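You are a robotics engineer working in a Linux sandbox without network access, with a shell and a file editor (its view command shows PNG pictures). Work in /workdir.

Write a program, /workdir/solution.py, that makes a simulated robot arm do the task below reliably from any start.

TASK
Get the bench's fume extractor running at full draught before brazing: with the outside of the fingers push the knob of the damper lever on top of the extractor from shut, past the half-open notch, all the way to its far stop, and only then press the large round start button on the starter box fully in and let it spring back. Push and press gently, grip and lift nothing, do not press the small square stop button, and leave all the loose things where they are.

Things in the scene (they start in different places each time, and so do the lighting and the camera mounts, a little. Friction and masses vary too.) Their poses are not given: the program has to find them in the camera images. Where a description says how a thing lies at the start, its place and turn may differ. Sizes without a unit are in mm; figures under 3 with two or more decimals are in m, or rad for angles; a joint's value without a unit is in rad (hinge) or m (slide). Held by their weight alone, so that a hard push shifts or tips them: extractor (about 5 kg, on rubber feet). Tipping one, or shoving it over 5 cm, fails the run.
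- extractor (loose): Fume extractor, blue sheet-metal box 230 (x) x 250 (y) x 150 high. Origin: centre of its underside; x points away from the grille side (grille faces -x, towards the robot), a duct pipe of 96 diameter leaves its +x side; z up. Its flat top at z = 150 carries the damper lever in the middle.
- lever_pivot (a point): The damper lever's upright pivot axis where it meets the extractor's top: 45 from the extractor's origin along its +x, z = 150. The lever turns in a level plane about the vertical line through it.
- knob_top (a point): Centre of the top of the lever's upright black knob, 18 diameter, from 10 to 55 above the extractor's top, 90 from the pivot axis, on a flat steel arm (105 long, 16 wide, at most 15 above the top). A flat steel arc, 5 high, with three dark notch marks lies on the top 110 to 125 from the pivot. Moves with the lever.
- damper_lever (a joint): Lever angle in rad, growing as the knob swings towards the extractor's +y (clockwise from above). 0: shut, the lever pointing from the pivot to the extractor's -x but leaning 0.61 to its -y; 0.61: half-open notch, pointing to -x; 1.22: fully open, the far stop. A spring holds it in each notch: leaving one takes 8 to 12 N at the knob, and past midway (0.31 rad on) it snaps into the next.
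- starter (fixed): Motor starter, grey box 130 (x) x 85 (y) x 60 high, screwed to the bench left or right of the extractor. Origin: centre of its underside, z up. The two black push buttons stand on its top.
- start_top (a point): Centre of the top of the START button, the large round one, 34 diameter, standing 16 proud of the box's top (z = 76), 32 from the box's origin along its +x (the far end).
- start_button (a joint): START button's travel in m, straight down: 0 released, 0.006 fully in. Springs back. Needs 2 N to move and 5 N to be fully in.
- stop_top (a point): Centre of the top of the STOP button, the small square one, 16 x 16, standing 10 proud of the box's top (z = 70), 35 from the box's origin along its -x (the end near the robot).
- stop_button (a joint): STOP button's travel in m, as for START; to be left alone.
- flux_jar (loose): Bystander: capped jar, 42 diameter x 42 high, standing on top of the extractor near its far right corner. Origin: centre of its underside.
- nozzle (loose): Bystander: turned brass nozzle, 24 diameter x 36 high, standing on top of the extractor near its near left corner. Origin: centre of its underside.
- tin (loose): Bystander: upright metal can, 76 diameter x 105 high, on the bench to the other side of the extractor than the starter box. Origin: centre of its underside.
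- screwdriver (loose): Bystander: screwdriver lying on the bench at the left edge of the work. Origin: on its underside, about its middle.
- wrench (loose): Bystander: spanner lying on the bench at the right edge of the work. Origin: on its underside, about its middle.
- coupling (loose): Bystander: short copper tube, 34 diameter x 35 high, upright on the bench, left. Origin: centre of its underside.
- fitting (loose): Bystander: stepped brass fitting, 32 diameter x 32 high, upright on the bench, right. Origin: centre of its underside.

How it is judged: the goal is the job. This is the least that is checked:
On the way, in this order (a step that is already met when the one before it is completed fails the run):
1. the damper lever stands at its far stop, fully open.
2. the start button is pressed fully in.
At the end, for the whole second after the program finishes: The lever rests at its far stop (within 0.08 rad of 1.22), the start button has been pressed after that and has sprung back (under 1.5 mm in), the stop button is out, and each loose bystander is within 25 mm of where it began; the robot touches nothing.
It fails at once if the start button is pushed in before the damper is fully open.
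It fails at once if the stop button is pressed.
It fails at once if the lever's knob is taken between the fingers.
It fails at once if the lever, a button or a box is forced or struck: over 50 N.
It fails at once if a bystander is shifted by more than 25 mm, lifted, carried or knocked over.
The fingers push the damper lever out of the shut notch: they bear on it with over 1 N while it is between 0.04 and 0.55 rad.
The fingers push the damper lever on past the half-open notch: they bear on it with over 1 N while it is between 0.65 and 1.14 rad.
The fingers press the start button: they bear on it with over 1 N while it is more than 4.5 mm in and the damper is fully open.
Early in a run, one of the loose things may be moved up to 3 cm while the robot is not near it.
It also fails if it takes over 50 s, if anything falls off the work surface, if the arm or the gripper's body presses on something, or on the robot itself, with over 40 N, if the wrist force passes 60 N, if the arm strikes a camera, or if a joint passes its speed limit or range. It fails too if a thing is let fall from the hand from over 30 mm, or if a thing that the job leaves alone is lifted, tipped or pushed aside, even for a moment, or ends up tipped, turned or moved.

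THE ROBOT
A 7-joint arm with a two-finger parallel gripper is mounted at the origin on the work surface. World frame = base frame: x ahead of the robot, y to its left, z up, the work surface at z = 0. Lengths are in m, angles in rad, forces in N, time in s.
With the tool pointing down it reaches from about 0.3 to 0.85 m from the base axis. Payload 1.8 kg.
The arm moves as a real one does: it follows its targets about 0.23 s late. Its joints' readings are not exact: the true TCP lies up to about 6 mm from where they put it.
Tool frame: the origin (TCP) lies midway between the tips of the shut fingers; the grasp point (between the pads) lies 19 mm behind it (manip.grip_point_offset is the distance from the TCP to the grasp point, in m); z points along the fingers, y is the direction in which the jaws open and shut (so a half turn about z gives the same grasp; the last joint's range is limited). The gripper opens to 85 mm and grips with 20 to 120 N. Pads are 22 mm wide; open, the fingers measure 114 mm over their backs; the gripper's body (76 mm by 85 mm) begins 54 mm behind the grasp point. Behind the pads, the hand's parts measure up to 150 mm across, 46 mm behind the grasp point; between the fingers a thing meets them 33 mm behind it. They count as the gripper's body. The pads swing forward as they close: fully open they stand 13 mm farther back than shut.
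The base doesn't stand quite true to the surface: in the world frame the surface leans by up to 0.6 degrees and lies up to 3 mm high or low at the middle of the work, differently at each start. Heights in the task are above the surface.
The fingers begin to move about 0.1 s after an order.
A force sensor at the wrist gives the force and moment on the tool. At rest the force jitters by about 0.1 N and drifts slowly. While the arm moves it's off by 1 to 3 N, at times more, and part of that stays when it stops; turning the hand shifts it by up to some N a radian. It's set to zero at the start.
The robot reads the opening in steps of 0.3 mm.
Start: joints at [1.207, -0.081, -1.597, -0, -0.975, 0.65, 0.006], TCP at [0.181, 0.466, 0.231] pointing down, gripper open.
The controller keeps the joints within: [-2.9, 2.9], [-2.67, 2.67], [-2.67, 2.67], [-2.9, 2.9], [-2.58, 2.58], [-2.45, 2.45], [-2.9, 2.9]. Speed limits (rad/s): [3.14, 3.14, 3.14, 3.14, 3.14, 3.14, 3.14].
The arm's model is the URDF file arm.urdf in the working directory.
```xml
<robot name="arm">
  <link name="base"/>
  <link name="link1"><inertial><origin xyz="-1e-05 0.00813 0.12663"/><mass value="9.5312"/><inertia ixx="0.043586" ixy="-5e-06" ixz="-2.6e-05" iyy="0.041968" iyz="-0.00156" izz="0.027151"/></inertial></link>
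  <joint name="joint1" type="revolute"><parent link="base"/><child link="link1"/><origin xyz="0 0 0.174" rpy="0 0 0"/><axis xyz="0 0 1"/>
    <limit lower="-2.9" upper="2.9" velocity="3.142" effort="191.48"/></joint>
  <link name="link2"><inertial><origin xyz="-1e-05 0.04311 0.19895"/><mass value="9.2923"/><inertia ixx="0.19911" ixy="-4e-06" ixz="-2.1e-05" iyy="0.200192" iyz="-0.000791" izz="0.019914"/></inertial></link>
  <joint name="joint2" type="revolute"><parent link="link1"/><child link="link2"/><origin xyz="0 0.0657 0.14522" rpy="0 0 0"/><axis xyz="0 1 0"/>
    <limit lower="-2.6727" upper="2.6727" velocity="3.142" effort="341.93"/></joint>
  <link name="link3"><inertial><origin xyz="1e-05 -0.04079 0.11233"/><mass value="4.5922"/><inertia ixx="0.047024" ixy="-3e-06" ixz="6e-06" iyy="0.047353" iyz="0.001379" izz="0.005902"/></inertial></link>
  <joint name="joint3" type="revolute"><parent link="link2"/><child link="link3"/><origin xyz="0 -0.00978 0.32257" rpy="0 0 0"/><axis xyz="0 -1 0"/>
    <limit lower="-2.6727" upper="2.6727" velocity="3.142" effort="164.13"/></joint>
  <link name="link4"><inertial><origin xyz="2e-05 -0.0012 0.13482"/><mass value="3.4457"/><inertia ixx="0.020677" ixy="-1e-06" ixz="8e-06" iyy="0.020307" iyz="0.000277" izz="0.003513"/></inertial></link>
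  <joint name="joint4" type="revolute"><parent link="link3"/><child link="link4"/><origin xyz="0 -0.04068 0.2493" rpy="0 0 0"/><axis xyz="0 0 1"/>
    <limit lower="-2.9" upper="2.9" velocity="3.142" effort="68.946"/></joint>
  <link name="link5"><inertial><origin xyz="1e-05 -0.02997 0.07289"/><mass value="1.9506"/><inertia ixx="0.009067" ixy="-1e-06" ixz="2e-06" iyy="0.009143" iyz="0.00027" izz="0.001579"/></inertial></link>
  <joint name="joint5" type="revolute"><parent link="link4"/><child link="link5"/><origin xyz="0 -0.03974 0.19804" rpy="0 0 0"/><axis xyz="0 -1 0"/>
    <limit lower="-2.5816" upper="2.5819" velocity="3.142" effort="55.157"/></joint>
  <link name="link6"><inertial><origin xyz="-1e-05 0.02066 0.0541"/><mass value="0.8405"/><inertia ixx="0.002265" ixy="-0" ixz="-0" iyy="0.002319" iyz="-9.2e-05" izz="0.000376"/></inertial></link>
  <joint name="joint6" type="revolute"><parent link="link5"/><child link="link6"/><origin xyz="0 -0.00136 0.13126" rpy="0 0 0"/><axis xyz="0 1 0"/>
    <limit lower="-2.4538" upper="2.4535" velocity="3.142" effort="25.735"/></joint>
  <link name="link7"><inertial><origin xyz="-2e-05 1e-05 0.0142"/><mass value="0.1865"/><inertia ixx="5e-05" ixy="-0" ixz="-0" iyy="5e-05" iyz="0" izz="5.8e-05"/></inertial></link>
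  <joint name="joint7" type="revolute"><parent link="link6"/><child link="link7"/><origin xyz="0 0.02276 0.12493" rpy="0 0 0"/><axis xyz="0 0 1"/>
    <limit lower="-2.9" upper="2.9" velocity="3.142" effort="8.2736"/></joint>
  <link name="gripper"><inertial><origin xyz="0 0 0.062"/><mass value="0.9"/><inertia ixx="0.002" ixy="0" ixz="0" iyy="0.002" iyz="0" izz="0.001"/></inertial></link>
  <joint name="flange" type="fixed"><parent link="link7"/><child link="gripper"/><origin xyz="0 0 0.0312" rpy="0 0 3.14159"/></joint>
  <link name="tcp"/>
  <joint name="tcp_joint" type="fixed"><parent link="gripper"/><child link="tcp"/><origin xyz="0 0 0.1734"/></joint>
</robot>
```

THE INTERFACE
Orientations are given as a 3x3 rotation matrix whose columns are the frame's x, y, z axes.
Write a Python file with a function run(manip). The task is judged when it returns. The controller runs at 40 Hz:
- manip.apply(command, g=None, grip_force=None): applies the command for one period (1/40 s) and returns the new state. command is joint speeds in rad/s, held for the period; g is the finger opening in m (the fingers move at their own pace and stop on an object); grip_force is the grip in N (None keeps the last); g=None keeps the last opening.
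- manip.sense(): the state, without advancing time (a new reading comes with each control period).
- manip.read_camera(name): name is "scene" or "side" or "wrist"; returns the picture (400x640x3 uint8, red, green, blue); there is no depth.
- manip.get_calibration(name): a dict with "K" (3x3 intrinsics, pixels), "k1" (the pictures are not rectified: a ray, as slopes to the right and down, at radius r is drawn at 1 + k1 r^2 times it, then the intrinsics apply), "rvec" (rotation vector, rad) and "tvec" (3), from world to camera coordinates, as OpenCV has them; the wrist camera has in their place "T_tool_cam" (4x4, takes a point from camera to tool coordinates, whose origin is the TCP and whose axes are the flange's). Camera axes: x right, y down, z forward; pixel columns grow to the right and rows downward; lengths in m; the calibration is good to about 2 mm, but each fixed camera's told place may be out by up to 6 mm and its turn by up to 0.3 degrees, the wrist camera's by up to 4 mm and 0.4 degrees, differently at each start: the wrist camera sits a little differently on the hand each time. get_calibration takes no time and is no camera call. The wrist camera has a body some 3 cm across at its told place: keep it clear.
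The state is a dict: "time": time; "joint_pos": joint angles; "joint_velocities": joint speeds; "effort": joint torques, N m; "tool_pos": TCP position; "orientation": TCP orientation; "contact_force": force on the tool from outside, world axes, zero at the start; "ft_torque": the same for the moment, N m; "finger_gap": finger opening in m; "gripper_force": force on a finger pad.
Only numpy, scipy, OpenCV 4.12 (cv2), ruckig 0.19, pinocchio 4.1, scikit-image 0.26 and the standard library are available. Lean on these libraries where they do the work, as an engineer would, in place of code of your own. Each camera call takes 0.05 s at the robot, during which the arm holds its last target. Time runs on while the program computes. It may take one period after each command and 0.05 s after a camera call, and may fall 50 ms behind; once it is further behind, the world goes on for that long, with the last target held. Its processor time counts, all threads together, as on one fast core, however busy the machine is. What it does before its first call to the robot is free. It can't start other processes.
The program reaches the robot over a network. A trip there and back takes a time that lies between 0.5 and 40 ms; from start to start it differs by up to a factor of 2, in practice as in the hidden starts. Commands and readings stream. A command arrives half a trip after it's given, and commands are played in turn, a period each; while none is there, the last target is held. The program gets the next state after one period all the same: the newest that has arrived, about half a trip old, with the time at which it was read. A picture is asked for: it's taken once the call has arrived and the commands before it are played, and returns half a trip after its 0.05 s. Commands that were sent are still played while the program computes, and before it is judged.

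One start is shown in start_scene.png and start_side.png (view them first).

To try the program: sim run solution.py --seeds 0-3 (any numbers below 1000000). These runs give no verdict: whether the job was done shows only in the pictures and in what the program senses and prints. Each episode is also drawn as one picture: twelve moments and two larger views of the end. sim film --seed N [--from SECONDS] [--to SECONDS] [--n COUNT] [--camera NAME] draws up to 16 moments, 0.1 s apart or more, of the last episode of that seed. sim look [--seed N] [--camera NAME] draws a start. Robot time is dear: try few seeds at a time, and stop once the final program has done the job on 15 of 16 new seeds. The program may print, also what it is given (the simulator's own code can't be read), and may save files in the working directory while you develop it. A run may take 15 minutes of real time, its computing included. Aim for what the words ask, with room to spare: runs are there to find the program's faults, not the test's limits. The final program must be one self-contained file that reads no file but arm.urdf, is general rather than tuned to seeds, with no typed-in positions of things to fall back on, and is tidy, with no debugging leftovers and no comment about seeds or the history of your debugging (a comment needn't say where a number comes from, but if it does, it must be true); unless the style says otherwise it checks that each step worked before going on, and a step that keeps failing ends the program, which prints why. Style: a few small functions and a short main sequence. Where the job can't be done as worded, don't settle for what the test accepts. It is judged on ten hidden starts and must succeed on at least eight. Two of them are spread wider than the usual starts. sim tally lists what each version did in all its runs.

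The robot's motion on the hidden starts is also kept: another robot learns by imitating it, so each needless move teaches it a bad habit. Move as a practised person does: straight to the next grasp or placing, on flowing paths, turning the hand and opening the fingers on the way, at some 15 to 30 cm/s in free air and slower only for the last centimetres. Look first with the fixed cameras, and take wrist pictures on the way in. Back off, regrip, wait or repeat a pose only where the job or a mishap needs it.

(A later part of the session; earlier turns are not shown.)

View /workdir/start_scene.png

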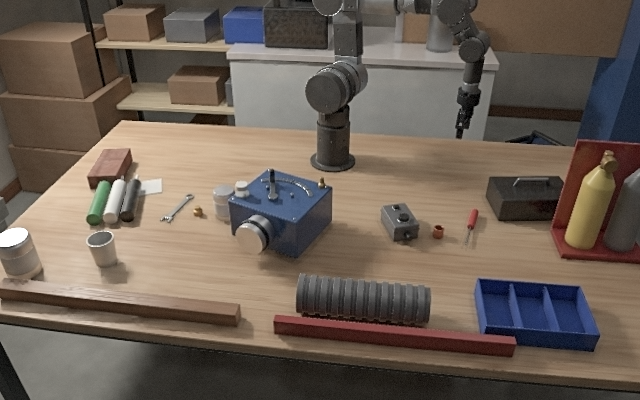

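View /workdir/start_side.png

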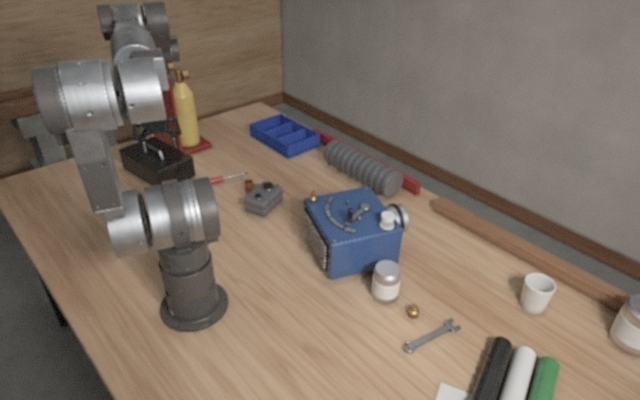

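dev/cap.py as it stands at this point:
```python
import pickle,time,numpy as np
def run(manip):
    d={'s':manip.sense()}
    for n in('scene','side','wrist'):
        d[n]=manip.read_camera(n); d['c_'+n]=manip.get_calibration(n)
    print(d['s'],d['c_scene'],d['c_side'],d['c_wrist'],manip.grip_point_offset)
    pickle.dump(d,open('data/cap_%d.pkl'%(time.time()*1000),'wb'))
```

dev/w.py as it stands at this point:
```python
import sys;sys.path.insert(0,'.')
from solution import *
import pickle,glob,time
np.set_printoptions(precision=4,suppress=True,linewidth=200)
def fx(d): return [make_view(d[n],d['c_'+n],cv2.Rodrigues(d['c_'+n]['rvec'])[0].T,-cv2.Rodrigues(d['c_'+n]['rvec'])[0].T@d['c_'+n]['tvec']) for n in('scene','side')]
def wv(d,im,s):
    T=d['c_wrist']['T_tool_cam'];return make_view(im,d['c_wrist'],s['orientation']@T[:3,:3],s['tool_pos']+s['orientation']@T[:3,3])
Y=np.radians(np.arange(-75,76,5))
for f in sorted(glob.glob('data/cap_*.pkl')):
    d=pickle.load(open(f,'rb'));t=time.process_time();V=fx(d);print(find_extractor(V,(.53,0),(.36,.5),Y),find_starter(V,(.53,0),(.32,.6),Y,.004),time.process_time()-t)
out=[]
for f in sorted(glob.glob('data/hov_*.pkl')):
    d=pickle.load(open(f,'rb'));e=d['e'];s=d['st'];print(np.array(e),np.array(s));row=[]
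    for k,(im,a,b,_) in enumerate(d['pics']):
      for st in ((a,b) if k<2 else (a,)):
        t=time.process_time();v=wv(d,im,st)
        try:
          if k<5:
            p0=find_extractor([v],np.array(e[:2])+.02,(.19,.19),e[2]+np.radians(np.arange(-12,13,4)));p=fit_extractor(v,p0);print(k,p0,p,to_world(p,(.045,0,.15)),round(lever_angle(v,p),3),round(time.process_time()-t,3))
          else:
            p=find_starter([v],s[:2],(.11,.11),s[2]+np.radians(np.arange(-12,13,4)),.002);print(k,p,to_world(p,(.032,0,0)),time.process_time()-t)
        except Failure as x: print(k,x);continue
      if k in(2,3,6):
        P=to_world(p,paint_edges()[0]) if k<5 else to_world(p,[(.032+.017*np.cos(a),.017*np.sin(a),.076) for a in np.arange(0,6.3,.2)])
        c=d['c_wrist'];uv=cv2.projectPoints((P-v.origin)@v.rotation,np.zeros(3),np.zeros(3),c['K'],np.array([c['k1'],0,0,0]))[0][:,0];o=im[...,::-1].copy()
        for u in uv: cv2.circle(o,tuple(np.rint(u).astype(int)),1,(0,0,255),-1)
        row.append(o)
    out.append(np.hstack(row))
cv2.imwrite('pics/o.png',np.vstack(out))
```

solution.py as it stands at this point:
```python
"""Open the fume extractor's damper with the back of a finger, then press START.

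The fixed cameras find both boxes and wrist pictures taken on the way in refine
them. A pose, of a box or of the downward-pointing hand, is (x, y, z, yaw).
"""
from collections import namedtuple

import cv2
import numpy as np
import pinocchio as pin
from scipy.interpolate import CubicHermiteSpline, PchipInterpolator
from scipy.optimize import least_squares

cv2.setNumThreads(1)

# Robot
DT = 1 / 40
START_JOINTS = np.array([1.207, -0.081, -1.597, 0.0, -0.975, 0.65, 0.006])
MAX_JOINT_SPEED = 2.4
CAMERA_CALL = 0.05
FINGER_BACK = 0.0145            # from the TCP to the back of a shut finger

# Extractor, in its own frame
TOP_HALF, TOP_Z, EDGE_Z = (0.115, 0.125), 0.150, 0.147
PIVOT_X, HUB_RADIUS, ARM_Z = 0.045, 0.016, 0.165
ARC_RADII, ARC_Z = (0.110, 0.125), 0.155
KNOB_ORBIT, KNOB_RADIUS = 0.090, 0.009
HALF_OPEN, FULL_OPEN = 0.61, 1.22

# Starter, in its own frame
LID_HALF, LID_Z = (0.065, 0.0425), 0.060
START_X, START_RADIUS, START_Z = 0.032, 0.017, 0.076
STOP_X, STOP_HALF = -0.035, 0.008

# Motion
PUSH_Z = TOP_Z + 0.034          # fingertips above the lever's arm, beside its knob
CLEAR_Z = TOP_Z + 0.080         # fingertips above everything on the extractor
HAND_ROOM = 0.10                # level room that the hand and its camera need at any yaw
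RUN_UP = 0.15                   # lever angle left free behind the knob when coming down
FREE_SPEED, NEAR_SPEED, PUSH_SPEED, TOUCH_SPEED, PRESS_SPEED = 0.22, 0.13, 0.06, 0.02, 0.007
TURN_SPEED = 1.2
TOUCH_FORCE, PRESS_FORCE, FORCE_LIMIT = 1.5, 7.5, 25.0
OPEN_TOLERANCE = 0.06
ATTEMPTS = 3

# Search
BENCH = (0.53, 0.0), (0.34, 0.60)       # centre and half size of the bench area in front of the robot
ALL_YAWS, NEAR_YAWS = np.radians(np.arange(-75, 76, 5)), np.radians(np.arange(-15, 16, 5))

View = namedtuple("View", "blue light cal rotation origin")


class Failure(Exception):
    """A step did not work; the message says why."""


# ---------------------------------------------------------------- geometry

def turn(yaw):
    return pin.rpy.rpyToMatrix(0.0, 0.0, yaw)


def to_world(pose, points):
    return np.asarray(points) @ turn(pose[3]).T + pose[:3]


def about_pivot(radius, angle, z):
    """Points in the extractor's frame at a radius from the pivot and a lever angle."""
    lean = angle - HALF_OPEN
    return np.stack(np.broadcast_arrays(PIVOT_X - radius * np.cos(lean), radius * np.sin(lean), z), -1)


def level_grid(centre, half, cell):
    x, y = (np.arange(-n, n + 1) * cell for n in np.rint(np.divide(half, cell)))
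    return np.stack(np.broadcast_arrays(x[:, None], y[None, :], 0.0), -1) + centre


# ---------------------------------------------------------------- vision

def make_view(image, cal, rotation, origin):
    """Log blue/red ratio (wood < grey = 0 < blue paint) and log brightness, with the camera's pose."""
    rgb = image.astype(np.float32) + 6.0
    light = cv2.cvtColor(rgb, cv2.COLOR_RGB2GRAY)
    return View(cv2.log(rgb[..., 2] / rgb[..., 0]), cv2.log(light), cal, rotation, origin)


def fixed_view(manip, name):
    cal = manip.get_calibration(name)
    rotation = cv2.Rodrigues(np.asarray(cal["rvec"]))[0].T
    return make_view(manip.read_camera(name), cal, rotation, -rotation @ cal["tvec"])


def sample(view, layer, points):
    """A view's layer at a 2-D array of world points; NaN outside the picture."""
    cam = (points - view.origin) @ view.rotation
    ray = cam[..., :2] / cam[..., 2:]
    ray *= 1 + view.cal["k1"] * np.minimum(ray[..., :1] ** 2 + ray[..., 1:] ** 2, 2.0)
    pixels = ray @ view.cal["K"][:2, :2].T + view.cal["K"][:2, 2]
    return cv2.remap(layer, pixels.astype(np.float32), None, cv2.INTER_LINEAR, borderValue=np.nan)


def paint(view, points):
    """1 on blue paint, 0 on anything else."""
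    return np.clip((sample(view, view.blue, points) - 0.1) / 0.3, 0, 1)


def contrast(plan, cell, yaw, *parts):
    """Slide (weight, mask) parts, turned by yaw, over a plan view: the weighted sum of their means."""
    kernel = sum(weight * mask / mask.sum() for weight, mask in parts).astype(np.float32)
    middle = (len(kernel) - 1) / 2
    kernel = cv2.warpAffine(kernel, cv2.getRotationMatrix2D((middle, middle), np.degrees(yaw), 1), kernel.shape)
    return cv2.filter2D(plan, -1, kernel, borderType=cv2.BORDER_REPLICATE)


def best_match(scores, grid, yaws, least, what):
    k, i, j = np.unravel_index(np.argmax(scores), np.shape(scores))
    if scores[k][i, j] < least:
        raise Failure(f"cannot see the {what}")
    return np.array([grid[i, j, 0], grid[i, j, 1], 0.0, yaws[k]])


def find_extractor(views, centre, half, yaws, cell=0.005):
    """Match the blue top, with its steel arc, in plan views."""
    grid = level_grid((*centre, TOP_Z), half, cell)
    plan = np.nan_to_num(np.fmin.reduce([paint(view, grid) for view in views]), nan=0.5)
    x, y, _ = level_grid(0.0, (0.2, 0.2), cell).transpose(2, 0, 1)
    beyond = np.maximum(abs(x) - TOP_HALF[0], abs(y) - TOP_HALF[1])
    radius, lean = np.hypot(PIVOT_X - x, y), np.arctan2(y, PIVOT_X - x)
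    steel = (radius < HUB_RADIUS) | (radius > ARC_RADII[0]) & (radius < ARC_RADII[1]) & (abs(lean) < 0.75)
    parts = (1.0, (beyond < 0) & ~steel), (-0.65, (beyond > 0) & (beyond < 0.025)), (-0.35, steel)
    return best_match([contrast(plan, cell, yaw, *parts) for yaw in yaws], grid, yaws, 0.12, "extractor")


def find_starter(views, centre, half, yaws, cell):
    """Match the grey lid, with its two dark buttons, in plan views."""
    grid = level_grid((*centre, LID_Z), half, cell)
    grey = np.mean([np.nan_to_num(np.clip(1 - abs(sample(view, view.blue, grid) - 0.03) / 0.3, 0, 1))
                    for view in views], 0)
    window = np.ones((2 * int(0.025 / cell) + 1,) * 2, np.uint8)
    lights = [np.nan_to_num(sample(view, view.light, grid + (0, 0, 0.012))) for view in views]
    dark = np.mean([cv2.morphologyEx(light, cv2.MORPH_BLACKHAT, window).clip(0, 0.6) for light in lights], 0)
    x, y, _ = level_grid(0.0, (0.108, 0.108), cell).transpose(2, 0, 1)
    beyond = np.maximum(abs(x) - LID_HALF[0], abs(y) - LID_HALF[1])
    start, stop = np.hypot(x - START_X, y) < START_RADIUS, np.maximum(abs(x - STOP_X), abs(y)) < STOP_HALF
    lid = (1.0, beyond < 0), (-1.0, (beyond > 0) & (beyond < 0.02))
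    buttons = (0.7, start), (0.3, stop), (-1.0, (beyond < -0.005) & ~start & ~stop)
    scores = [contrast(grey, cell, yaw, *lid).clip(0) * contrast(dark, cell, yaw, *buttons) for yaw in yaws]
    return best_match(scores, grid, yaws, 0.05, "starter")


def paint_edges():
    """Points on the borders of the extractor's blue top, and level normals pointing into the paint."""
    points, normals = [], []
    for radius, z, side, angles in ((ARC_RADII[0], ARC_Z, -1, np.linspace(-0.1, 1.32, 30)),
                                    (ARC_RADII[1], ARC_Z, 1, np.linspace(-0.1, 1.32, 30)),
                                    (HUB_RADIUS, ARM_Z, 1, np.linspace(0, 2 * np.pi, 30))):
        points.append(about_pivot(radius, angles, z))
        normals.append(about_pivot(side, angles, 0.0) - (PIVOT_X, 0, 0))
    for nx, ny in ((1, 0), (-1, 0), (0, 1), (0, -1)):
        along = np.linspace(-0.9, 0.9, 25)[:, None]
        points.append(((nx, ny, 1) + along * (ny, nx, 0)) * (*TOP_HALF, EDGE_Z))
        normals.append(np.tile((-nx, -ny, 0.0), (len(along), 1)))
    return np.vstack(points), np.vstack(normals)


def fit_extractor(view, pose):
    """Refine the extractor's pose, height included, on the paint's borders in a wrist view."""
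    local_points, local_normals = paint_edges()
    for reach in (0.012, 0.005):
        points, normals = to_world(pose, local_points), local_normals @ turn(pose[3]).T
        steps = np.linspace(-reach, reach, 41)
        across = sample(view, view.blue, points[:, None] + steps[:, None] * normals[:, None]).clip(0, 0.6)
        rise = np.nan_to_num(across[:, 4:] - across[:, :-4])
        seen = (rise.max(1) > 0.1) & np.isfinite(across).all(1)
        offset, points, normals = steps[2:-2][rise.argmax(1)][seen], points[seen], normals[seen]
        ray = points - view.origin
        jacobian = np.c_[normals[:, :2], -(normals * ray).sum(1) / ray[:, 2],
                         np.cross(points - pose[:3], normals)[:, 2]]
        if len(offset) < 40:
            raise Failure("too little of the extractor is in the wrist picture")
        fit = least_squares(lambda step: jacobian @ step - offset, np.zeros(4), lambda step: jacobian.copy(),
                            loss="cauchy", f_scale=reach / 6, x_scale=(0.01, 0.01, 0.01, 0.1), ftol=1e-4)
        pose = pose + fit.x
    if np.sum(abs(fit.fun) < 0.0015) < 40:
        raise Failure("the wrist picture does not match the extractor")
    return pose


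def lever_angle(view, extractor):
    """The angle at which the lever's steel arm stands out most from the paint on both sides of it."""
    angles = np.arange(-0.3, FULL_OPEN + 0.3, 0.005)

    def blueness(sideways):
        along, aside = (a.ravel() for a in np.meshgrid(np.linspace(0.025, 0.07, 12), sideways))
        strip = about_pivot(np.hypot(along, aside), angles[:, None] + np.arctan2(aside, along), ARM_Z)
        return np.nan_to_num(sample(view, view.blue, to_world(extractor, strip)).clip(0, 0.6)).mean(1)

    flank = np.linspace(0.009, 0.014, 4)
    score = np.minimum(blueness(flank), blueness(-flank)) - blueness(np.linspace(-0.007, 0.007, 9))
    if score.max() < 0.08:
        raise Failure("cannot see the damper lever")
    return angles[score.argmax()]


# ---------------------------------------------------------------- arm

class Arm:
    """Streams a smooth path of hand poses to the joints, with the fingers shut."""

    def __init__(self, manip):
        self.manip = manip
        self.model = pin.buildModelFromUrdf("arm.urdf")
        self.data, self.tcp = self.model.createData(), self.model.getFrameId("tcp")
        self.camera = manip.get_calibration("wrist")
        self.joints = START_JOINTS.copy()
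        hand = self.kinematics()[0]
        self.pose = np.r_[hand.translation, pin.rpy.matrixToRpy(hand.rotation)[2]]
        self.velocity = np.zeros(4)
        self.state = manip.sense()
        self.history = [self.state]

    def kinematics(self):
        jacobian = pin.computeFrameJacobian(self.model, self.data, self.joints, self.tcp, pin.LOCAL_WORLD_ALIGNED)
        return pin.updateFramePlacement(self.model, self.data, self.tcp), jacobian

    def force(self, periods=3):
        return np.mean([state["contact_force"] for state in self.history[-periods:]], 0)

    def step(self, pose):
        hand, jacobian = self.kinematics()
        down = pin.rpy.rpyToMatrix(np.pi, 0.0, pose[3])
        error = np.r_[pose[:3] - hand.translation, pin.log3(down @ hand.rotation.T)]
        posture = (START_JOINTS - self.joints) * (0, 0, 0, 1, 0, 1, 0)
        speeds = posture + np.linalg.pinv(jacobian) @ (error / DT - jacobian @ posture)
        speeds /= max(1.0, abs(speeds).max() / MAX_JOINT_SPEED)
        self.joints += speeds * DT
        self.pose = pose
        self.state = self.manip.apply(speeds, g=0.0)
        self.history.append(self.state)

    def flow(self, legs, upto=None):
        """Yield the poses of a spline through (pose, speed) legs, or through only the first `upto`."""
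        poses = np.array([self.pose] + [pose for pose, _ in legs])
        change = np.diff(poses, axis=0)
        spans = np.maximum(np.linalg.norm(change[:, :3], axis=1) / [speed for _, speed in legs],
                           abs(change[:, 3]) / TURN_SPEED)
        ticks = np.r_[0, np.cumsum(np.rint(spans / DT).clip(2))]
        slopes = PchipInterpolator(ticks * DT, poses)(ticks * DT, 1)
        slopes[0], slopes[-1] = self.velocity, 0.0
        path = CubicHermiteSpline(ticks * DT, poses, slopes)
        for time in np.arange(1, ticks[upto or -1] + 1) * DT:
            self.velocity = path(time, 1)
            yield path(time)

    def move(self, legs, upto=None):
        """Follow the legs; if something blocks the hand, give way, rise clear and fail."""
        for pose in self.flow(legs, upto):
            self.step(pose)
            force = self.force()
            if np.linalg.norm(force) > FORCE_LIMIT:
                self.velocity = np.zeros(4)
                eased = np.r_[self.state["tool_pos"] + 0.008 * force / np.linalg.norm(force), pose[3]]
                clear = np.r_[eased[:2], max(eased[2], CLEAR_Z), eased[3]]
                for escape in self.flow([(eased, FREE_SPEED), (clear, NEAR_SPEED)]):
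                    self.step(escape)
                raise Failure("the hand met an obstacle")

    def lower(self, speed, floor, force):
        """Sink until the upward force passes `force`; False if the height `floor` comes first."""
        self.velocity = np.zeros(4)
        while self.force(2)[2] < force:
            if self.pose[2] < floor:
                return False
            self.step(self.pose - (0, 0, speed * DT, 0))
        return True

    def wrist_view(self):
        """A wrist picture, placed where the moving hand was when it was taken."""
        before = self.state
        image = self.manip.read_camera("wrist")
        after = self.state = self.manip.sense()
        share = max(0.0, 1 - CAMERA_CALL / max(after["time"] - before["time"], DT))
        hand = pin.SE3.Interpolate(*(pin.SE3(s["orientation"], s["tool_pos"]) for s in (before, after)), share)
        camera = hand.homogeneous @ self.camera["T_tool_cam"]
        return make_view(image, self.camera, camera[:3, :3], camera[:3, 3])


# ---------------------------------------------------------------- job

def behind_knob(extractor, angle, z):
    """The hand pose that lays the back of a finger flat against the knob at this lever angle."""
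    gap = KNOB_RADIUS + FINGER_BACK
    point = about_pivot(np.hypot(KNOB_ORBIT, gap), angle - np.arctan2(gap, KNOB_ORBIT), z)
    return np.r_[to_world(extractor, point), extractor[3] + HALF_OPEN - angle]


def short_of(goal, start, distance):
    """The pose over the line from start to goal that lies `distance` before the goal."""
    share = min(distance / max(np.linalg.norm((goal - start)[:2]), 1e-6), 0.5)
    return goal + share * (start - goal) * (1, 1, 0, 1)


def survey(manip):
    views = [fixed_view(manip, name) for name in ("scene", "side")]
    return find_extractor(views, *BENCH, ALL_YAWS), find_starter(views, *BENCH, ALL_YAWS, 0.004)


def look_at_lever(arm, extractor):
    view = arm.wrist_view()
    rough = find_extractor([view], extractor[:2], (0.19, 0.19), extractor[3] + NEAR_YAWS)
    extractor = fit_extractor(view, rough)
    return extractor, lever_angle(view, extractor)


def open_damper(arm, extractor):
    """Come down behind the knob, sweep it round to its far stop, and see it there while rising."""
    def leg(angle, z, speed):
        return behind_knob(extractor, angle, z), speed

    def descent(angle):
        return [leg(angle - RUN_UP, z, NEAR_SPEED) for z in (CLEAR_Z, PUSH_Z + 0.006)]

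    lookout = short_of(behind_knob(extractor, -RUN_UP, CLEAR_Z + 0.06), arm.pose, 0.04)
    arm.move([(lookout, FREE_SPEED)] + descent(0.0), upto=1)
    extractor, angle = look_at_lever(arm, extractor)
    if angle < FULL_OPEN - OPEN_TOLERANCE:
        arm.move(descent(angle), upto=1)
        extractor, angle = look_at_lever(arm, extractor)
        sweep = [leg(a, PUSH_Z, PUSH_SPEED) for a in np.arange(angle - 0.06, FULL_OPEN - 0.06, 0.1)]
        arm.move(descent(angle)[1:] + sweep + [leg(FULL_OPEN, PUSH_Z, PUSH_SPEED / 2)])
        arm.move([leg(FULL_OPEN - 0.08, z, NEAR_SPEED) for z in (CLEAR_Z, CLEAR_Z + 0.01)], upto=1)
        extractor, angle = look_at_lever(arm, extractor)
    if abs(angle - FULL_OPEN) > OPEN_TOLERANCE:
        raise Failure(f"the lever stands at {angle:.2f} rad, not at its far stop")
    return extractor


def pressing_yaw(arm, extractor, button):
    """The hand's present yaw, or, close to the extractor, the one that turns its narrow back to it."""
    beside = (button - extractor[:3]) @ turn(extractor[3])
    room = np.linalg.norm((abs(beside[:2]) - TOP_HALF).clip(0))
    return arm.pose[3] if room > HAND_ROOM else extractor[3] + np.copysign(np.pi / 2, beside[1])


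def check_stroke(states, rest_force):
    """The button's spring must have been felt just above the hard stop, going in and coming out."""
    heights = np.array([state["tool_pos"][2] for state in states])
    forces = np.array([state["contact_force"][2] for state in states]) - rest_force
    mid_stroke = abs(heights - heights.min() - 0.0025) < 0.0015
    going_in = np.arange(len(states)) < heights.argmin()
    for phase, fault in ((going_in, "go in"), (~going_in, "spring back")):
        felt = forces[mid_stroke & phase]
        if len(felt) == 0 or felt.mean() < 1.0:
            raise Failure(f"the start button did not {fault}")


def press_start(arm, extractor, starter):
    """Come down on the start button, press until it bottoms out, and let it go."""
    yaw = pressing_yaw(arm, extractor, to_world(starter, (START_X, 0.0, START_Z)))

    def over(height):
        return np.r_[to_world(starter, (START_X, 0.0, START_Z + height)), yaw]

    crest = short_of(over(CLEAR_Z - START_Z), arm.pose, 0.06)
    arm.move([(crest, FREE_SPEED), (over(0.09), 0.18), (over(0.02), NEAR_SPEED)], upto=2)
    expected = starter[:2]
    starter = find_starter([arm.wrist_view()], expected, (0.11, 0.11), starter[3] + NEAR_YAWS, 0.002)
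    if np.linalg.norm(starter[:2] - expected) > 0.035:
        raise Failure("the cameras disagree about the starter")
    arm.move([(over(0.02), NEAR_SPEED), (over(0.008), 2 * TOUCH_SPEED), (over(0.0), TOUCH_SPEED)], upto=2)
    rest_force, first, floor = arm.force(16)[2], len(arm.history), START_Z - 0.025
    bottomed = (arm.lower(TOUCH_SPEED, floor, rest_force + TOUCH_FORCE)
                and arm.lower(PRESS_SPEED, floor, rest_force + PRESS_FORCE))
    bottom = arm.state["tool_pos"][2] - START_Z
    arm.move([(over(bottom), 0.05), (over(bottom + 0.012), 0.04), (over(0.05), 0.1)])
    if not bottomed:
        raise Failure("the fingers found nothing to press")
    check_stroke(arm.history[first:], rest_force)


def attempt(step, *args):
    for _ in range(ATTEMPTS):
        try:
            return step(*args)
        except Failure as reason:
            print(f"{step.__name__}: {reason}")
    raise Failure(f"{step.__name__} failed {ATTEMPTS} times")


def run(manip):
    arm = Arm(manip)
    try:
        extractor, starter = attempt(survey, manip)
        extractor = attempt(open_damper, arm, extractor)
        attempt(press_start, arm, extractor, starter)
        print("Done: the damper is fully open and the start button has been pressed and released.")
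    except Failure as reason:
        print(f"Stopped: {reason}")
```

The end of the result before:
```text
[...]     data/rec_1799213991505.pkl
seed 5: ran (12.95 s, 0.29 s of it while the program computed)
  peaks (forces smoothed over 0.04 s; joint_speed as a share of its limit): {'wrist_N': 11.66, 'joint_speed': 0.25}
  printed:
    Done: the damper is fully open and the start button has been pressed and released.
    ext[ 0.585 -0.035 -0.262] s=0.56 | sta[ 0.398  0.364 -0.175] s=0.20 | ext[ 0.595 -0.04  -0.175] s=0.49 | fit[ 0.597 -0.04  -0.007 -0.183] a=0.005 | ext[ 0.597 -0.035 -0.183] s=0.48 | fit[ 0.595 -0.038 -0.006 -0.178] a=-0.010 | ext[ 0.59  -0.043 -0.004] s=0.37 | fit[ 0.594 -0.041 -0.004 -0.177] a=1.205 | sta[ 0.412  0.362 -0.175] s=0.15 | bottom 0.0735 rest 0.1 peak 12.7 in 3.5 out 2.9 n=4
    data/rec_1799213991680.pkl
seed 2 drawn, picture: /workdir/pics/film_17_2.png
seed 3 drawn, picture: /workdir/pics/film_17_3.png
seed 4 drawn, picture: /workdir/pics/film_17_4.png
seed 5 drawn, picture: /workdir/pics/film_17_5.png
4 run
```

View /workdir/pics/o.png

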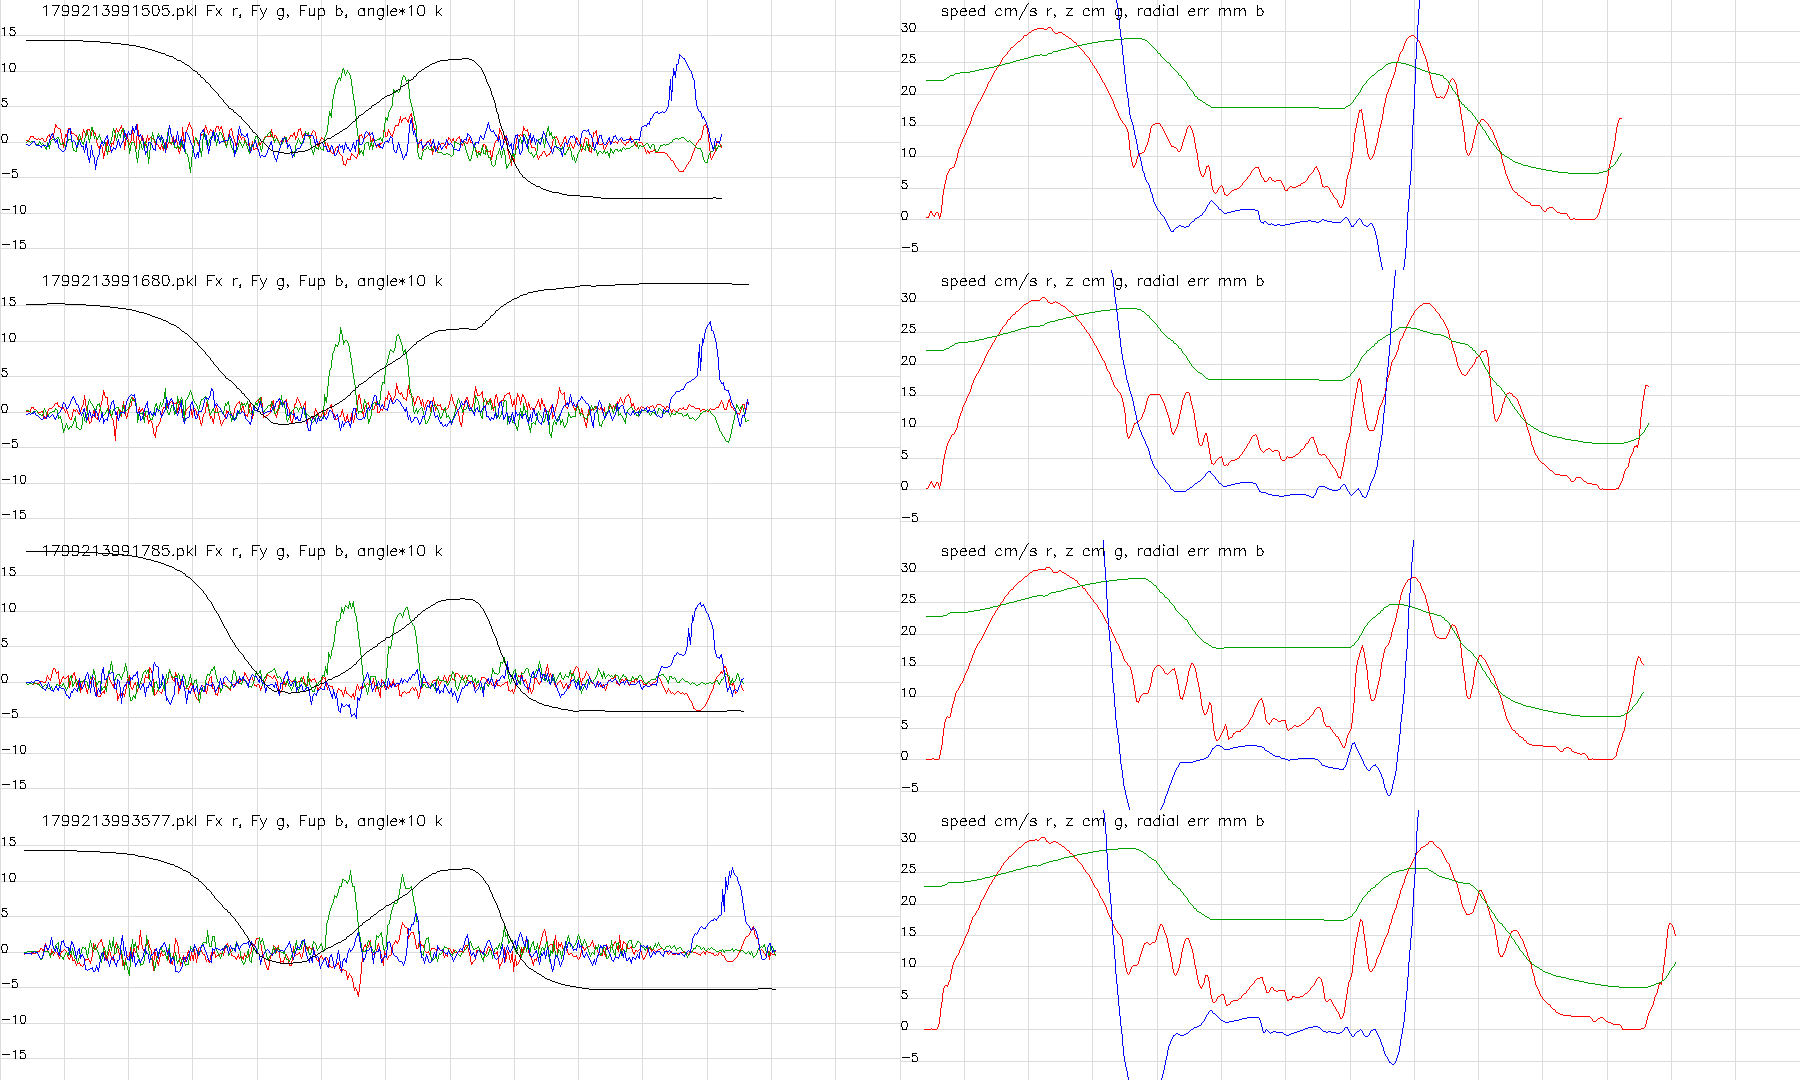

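```bash
cd /workdir; sed -i '/print(/d' dev/cap.py; sim run dev/cap.py --seeds 8-27 | tail -1; cat > dev/c2.py <<'E'
exec(open('dev/w.py').read().split('Y=np')[0])
import solution as S
last={}
def bm(sc,grid,yaws,least,what):
    sc=np.array(sc);k,i,j=np.unravel_index(sc.argmax(),sc.shape);M=sc.max(0);b=M.max();M[max(i-22,0):i+22,max(j-22,0):j+22]=0
    return np.array([grid[i,j,0],grid[i,j,1],yaws[k],b,M.max()])
S.best_match=bm
np.set_printoptions(precision=3)
ims=[]
for f in sorted(glob.glob('data/cap_*.pkl')):
    d=pickle.load(open(f,'rb'));V=fx(d);e=find_extractor(V,*BENCH,ALL_YAWS);s=find_starter(V,*BENCH,ALL_YAWS,.004)
    b=to_world(np.r_[s[:2],0,s[2]],(.032,0,0));q=(b-np.r_[e[:2],0])@turn(e[2]);room=np.linalg.norm((abs(q[:2])-TOP_HALF).clip(0))
    o=[find_starter([v],*BENCH,ALL_YAWS,.004) for v in V]
    print(e,s,'room %.2f'%room,*[(round(float(np.linalg.norm(x[:2]-s[:2])),3),x[3:]) for x in o])
    ims.append(np.hstack([d['scene'][140:290,170:490,::-1],d['side'][160:310,190:490,::-1]]))
ims=ims[8:]+ims[:1];cv2.imwrite('pics/o.png',np.vstack([np.hstack(ims[i:i+3]) for i in range(0,21,3)]))
E
python3 dev/c2.py
```

View /workdir/pics/o.png

```text
20 run
[0.495 0.12  0.436 0.248 0.124] [ 0.506 -0.268 -0.175  0.113  0.04 ] room 0.25 (0.03, array([0.161, 0.084])) (0.0, array([0.273, 0.053]))
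[ 0.54   0.075 -0.349  0.49   0.212] [ 0.53  -0.384  0.349  0.229  0.028] room 0.29 (0.006, array([0.2  , 0.093])) (0.006, array([0.34 , 0.045]))
[ 0.59  -0.045 -0.349  0.616  0.2  ] [ 0.414 -0.384 -0.785  0.187  0.045] room 0.27 (0.011, array([0.201, 0.1  ])) (0.006, array([0.279, 0.167]))
[ 0.56  -0.075  0.     0.535  0.201] [ 0.51  -0.324 -0.524  0.117  0.028] room 0.14 (0.018, array([0.149, 0.086])) (0.009, array([0.232, 0.056]))
[ 0.565 -0.075 -0.349  0.524  0.206] [ 0.51  -0.34   0.087  0.189  0.026] room 0.13 (0.0, array([0.182, 0.072])) (0.004, array([0.2  , 0.093]))
[ 0.5    0.055 -0.175  0.46   0.17 ] [0.454 0.352 0.262 0.2   0.023] room 0.17 (0.006, array([0.196, 0.088])) (0.004, array([0.232, 0.064]))
[ 0.585 -0.035 -0.262  0.56   0.236] [ 0.398  0.364 -0.175  0.202  0.028] room 0.25 (0.006, array([0.252, 0.1  ])) (0.004, array([0.21 , 0.052]))
[ 0.535  0.075 -0.175  0.527  0.198] [ 0.57  -0.24   0.     0.173  0.029] room 0.17 (0.006, array([0.209, 0.074])) (0.006, array([0.19 , 0.079]))
[ 0.595 -0.035 -0.262  0.488  0.205] [ 0.458 -0.24   0.     0.074  0.029] room 0.10 (0.022, array([0.104, 0.073])) (0.006, array([0.185, 0.112]))
[0.445 0.015 0.262 0.424 0.185] [ 0.626  0.248 -0.262  0.081  0.041] room 0.15 (0.004, array([0.252, 0.057])) (0.027, array([0.113, 0.096]))
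[ 0.59  -0.015  0.175  0.55   0.196] [0.43  0.424 0.785 0.111 0.037] room 0.35 (0.013, array([0.182, 0.057])) (0.014, array([0.191, 0.059]))
[ 0.51   0.05  -0.262  0.509  0.197] [ 0.41   0.368 -0.087  0.138  0.023] room 0.17 (0.009, array([0.209, 0.09 ])) (0.004, array([0.127, 0.068]))
[ 0.555  0.105 -0.262  0.381  0.206] [ 0.57  -0.18  -0.262  0.134  0.024] room 0.15 (0.012, array([0.151, 0.08 ])) (0.009, array([0.232, 0.059]))
[ 0.59  -0.01   0.262  0.475  0.198] [0.442 0.376 0.524 0.094 0.025] room 0.29 (0.013, array([0.146, 0.089])) (0.017, array([0.236, 0.057]))
[ 0.595  0.04  -0.262  0.552  0.198] [ 0.466 -0.256 -0.087  0.14   0.024] room 0.19 (0.014, array([0.215, 0.077])) (0.009, array([0.261, 0.054]))
[ 0.48   0.07  -0.524  0.516  0.184] [0.402 0.352 0.    0.123 0.05 ] room 0.12 (0.009, array([0.263, 0.1  ])) (0.017, array([0.201, 0.173]))
[ 0.48  -0.08   0.     0.562  0.208] [0.43  0.32  0.175 0.172 0.037] room 0.28 (0.012, array([0.224, 0.087])) (0.008, array([0.24 , 0.078]))
[ 0.53  -0.045 -0.175  0.504  0.218] [ 0.366 -0.356 -0.175  0.137  0.022] room 0.21 (0.014, array([0.175, 0.075])) (0.009, array([0.282, 0.063]))
[ 0.48  -0.035 -0.349  0.461  0.209] [0.546 0.36  0.349 0.15  0.026] room 0.29 (0.009, array([0.17 , 0.084])) (0.008, array([0.218, 0.141]))
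[ 0.545 -0.07  -0.349  0.611  0.209] [ 0.474  0.196 -0.087  0.217  0.03 ] room 0.11 (0.004, array([0.238, 0.113])) (0.004, array([0.216, 0.144]))
[ 0.465  0.045 -0.262  0.543  0.202] [ 0.57   0.336 -0.436  0.109  0.047] room 0.18 (0.009, array([0.255, 0.084])) (0.017, array([0.186, 0.15 ]))
[ 0.58  -0.1    0.     0.606  0.223] [0.438 0.26  0.262 0.115 0.036] room 0.24 (0.022, array([0.233, 0.075])) (0.006, array([0.218, 0.055]))
[ 0.565 -0.025  0.     0.455  0.189] [0.542 0.368 0.611 0.098 0.046] room 0.29 (0.009, array([0.117, 0.088])) (0.011, array([0.161, 0.07 ]))
[ 0.49   0.04  -0.349  0.525  0.198] [ 0.522 -0.22   0.087  0.175  0.036] room 0.10 (0.009, array([0.224, 0.084])) (0.009, array([0.277, 0.09 ]))
[0.475 0.075 0.    0.544 0.197] [ 0.606 -0.288 -0.524  0.179  0.032] room 0.26 (0.009, array([0.223, 0.087])) (0.009, array([0.25 , 0.134]))
[0.51  0.055 0.    0.551 0.192] [ 0.43  -0.22   0.175  0.183  0.031] room 0.14 (0.008, array([0.179, 0.074])) (0.004, array([0.214, 0.066]))
[ 0.495 -0.02   0.175  0.51   0.2  ] [0.422 0.232 0.175 0.129 0.035] room 0.14 (0.022, array([0.245, 0.086])) (0.006, array([0.248, 0.055]))
[ 0.5   -0.1   -0.175  0.582  0.198] [ 0.474 -0.38  -0.524  0.112  0.034] room 0.17 (0.009, array([0.213, 0.089])) (0.023, array([0.254, 0.077]))
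```

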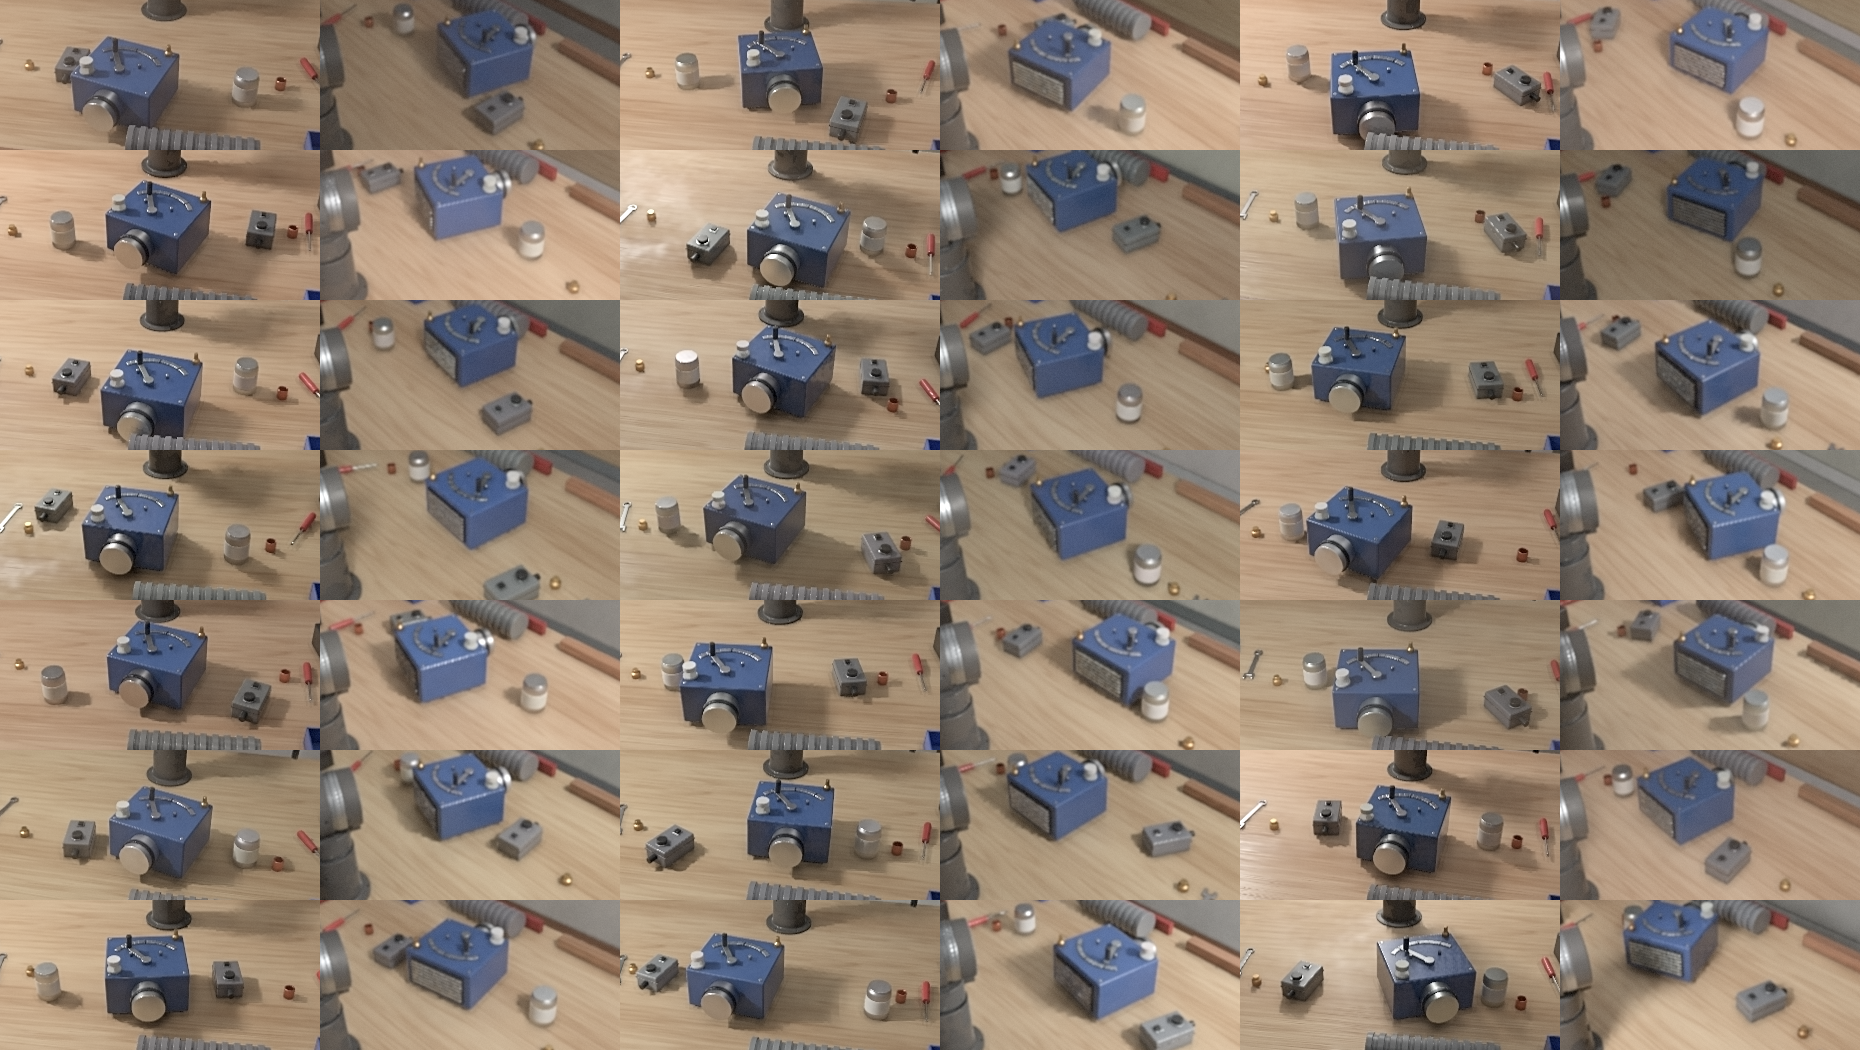

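```bash
cd /workdir; python3 - <<'E'
s=open('solution.py').read()
a=s.index("def sample(");b=s.index("def paint(")
s=s[:a]+'''def project(view, points):
    cam = (points - view.origin) @ view.rotation
    ray = cam[..., :2] / cam[..., 2:]
    ray *= 1 + view.cal["k1"] * np.minimum(ray[..., :1] ** 2 + ray[..., 1:] ** 2, 2.0)
    return (ray @ view.cal["K"][:2, :2].T + view.cal["K"][:2, 2]).astype(np.float32)


def sample(view, layer, points):
    """A view's layer at a 2-D array of world points; NaN outside the picture."""
    return cv2.remap(layer, project(view, points), None, cv2.INTER_LINEAR, borderValue=np.nan)


def blank_extractor(view, extractor):
    """Mark as unseen whatever lies within the extractor's outline."""
    corners = [(x * TOP_HALF[0], y * TOP_HALF[1], z) for x in (-1, 1) for y in (-1, 1) for z in (0.0, TOP_Z)]
    outline = cv2.convexHull(project(view, to_world(extractor, corners))).astype(np.int32)
    for layer in (view.blue, view.light):
        cv2.fillConvexPoly(layer, outline, np.nan)


def mean_seen(plans):
    """The mean over the views that see each cell; 0 where none does."""
    return np.nansum(plans, 0) / np.isfinite(plans).sum(0).clip(1).astype(np.float32)


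'''+s[b:]
a=s.index("    grey = np.mean");b=s.index("    x, y, _ = level_grid(0.0, (0.108")
s=s[:a]+'''    grey = mean_seen([np.clip(1 - abs(sample(view, view.blue, grid) - 0.03) / 0.3, 0, 1) for view in views])
    dark = mean_seen([dark_spots(sample(view, view.light, grid + (0, 0, 0.012)), cell) for view in views])
'''+s[b:]
s=s.replace("def contrast(",'''def dark_spots(light, cell):
    """How much darker than its surroundings each button-sized spot of a plan view is."""
    window = np.ones((2 * int(0.025 / cell) + 1,) * 2, np.uint8)
    depth = cv2.morphologyEx(np.nan_to_num(light), cv2.MORPH_BLACKHAT, window).clip(0, 0.6)
    return np.where(np.isnan(light), light, depth)


def contrast(''')
s=s.replace('''    return find_extractor(views, *BENCH, ALL_YAWS), find_starter(views, *BENCH, ALL_YAWS, 0.004)
''','''    extractor = find_extractor(views, *BENCH, ALL_YAWS)
    for view in views:
        blank_extractor(view, extractor)
    return extractor, find_starter(views, *BENCH, ALL_YAWS, 0.004)
''')
open('solution.py','w').write(s)
E
cat > dev/c3.py <<'E'
exec(open('dev/w.py').read().split('Y=np')[0])
import solution as S
def bm(sc,grid,yaws,least,what):
    sc=np.array(sc);k,i,j=np.unravel_index(sc.argmax(),sc.shape);M=sc.max(0);b=M.max();M[max(i-22,0):i+22,max(j-22,0):j+22]=0;a=np.unravel_index(M.argmax(),M.shape)
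    return np.array([grid[i,j,0],grid[i,j,1],yaws[k],b,M.max(),*grid[a][:2]])
S.best_match=bm
np.set_printoptions(precision=2)
for f in sorted(glob.glob('data/cap_*.pkl')):
    d=pickle.load(open(f,'rb'));V=fx(d);e=find_extractor(V,*BENCH,ALL_YAWS)
    o=[find_extractor([v],*BENCH,ALL_YAWS) for v in V]
    for v in V: blank_extractor(v,np.r_[e[:2],0,e[2]])
    s=find_starter(V,*BENCH,ALL_YAWS,.004)
    print(e[:5],*[(x[:3]-e[:3]) for x in o],s,'%.1f'%(s[3]/s[4]))
E
python3 dev/c3.py
```

```text
[0.49 0.12 0.44 0.25 0.12] [ 0.38  0.45 -0.44] [ 0.01 -0.01  0.09] [ 0.51 -0.27 -0.17  0.11  0.05  0.48  0.33] 2.2
[ 0.54  0.07 -0.35  0.49  0.21] [-0.02  0.    0.  ] [ 0.01  0.   -0.09] [ 0.53 -0.38  0.35  0.23  0.05  0.77  0.05] 5.0
[ 0.59 -0.04 -0.35  0.62  0.2 ] [-0.01 -0.01  0.  ] [-0.01 -0.01  0.  ] [ 0.41 -0.38 -0.79  0.19  0.03  0.8   0.12] 5.5
[ 0.56 -0.07  0.    0.53  0.2 ] [0. 0. 0.] [-0.01 -0.01  0.17] [ 0.51 -0.32 -0.52  0.12  0.03  0.79  0.02] 4.3
[ 0.57 -0.07 -0.35  0.52  0.21] [-0.02 -0.01  0.  ] [0.01 0.   0.  ] [ 0.51 -0.34  0.09  0.19  0.03  0.79  0.11] 7.4
[ 0.5   0.06 -0.17  0.46  0.17] [-0.01 -0.    0.  ] [0.01 0.01 0.  ] [ 0.45  0.35  0.26  0.2   0.02  0.42 -0.6 ] 11.5
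[ 0.59 -0.04 -0.26  0.56  0.24] [-0.01 -0.    0.09] [0.   0.01 0.  ] [ 0.4   0.36 -0.17  0.2   0.04  0.85  0.02] 5.2
[ 0.54  0.07 -0.17  0.53  0.2 ] [-0.02 -0.   -0.09] [ 0.    0.   -0.09] [ 0.57 -0.24  0.    0.17  0.03  0.78  0.08] 5.0
[ 0.59 -0.04 -0.26  0.49  0.2 ] [ 0.01  0.01 -0.09] [ 0.    0.01 -0.09] [ 0.46 -0.24  0.    0.11  0.03  0.81 -0.04] 4.2
[0.45 0.01 0.26 0.42 0.19] [0.01 0.   0.  ] [ 0.   -0.01  0.  ] [ 0.63  0.24 -0.26  0.14  0.02  0.84  0.32] 8.0
[ 0.59 -0.01  0.17  0.55  0.2 ] [ 0.   -0.01  0.09] [ 0.   -0.01  0.17] [0.43 0.42 0.79 0.11 0.05 0.83 0.04] 2.1
[ 0.51  0.05 -0.26  0.51  0.2 ] [-0.01 -0.01 -0.17] [ 0.    0.   -0.09] [ 0.41  0.37 -0.09  0.14  0.02  0.84  0.32] 6.7
[ 0.56  0.1  -0.26  0.38  0.21] [ 0.01 -0.    0.  ] [-0.01  0.    0.  ] [ 0.57 -0.18 -0.26  0.13  0.03  0.46  0.32] 5.3
[ 0.59 -0.01  0.26  0.48  0.2 ] [0. 0. 0.] [ 0.   -0.01  0.09] [0.44 0.38 0.52 0.09 0.05 0.79 0.06] 2.0
[ 0.59  0.04 -0.26  0.55  0.2 ] [0.   0.   0.09] [-0. -0.  0.] [ 0.47 -0.26 -0.09  0.14  0.04  0.84  0.02] 3.5
[ 0.48  0.07 -0.52  0.52  0.18] [0.01 0.   0.09] [-0.01 -0.02  0.17] [0.4  0.35 0.   0.12 0.1  0.67 0.04] 1.2
[ 0.48 -0.08  0.    0.56  0.21] [ 0.01  0.   -0.17] [-0.01  0.01 -0.17] [ 0.43  0.32  0.17  0.17  0.03  0.47 -0.35] 5.3
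[ 0.53 -0.04 -0.17  0.5   0.22] [ 0.    0.   -0.09] [ 0.01 -0.01  0.17] [ 0.37 -0.36 -0.17  0.14  0.02  0.53  0.26] 7.5
[ 0.48 -0.04 -0.35  0.46  0.21] [ 0.    0.   -0.09] [-0.01  0.    0.  ] [ 0.55  0.36  0.35  0.15  0.03  0.69 -0.04] 4.6
[ 0.55 -0.07 -0.35  0.61  0.21] [-0.01  0.    0.  ] [-0.01  0.    0.  ] [ 0.47  0.2  -0.09  0.22  0.02  0.51 -0.28] 9.8
[ 0.47  0.04 -0.26  0.54  0.2 ] [ 0.    0.01 -0.09] [ 0.    0.   -0.09] [ 0.57  0.34 -0.44  0.13  0.04  0.66  0.03] 3.7
[ 0.58 -0.1   0.    0.61  0.22] [-0.01  0.    0.  ] [ 0.    0.   -0.09] [ 0.44  0.26  0.26  0.11  0.03  0.49 -0.31] 3.5
[ 0.57 -0.03  0.    0.45  0.19] [-0.01  0.    0.09] [ 0.01 -0.    0.09] [ 0.54  0.37  0.61  0.1   0.02  0.45 -0.26] 4.4
[ 0.49  0.04 -0.35  0.52  0.2 ] [0. 0. 0.] [0. 0. 0.] [ 0.52 -0.22  0.09  0.17  0.02  0.68  0.  ] 7.5
[0.48 0.07 0.   0.54 0.2 ] [0. 0. 0.] [-0.01 -0.01  0.  ] [ 0.61 -0.29 -0.52  0.18  0.02  0.47  0.3 ] 7.3
[0.51 0.06 0.   0.55 0.19] [-0.01 -0.   -0.17] [ 0. -0.  0.] [ 0.43 -0.22  0.17  0.18  0.02  0.41  0.31] 10.9
[ 0.49 -0.02  0.17  0.51  0.2 ] [ 0.01  0.01 -0.09] [ 0.01 -0.01  0.17] [ 0.42  0.23  0.17  0.14  0.02  0.51 -0.36] 8.0
[ 0.5  -0.1  -0.17  0.58  0.2 ] [0.01 0.01 0.  ] [-0.01 -0.   -0.09] [ 0.47 -0.38 -0.52  0.11  0.02  0.51  0.32] 4.7
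```

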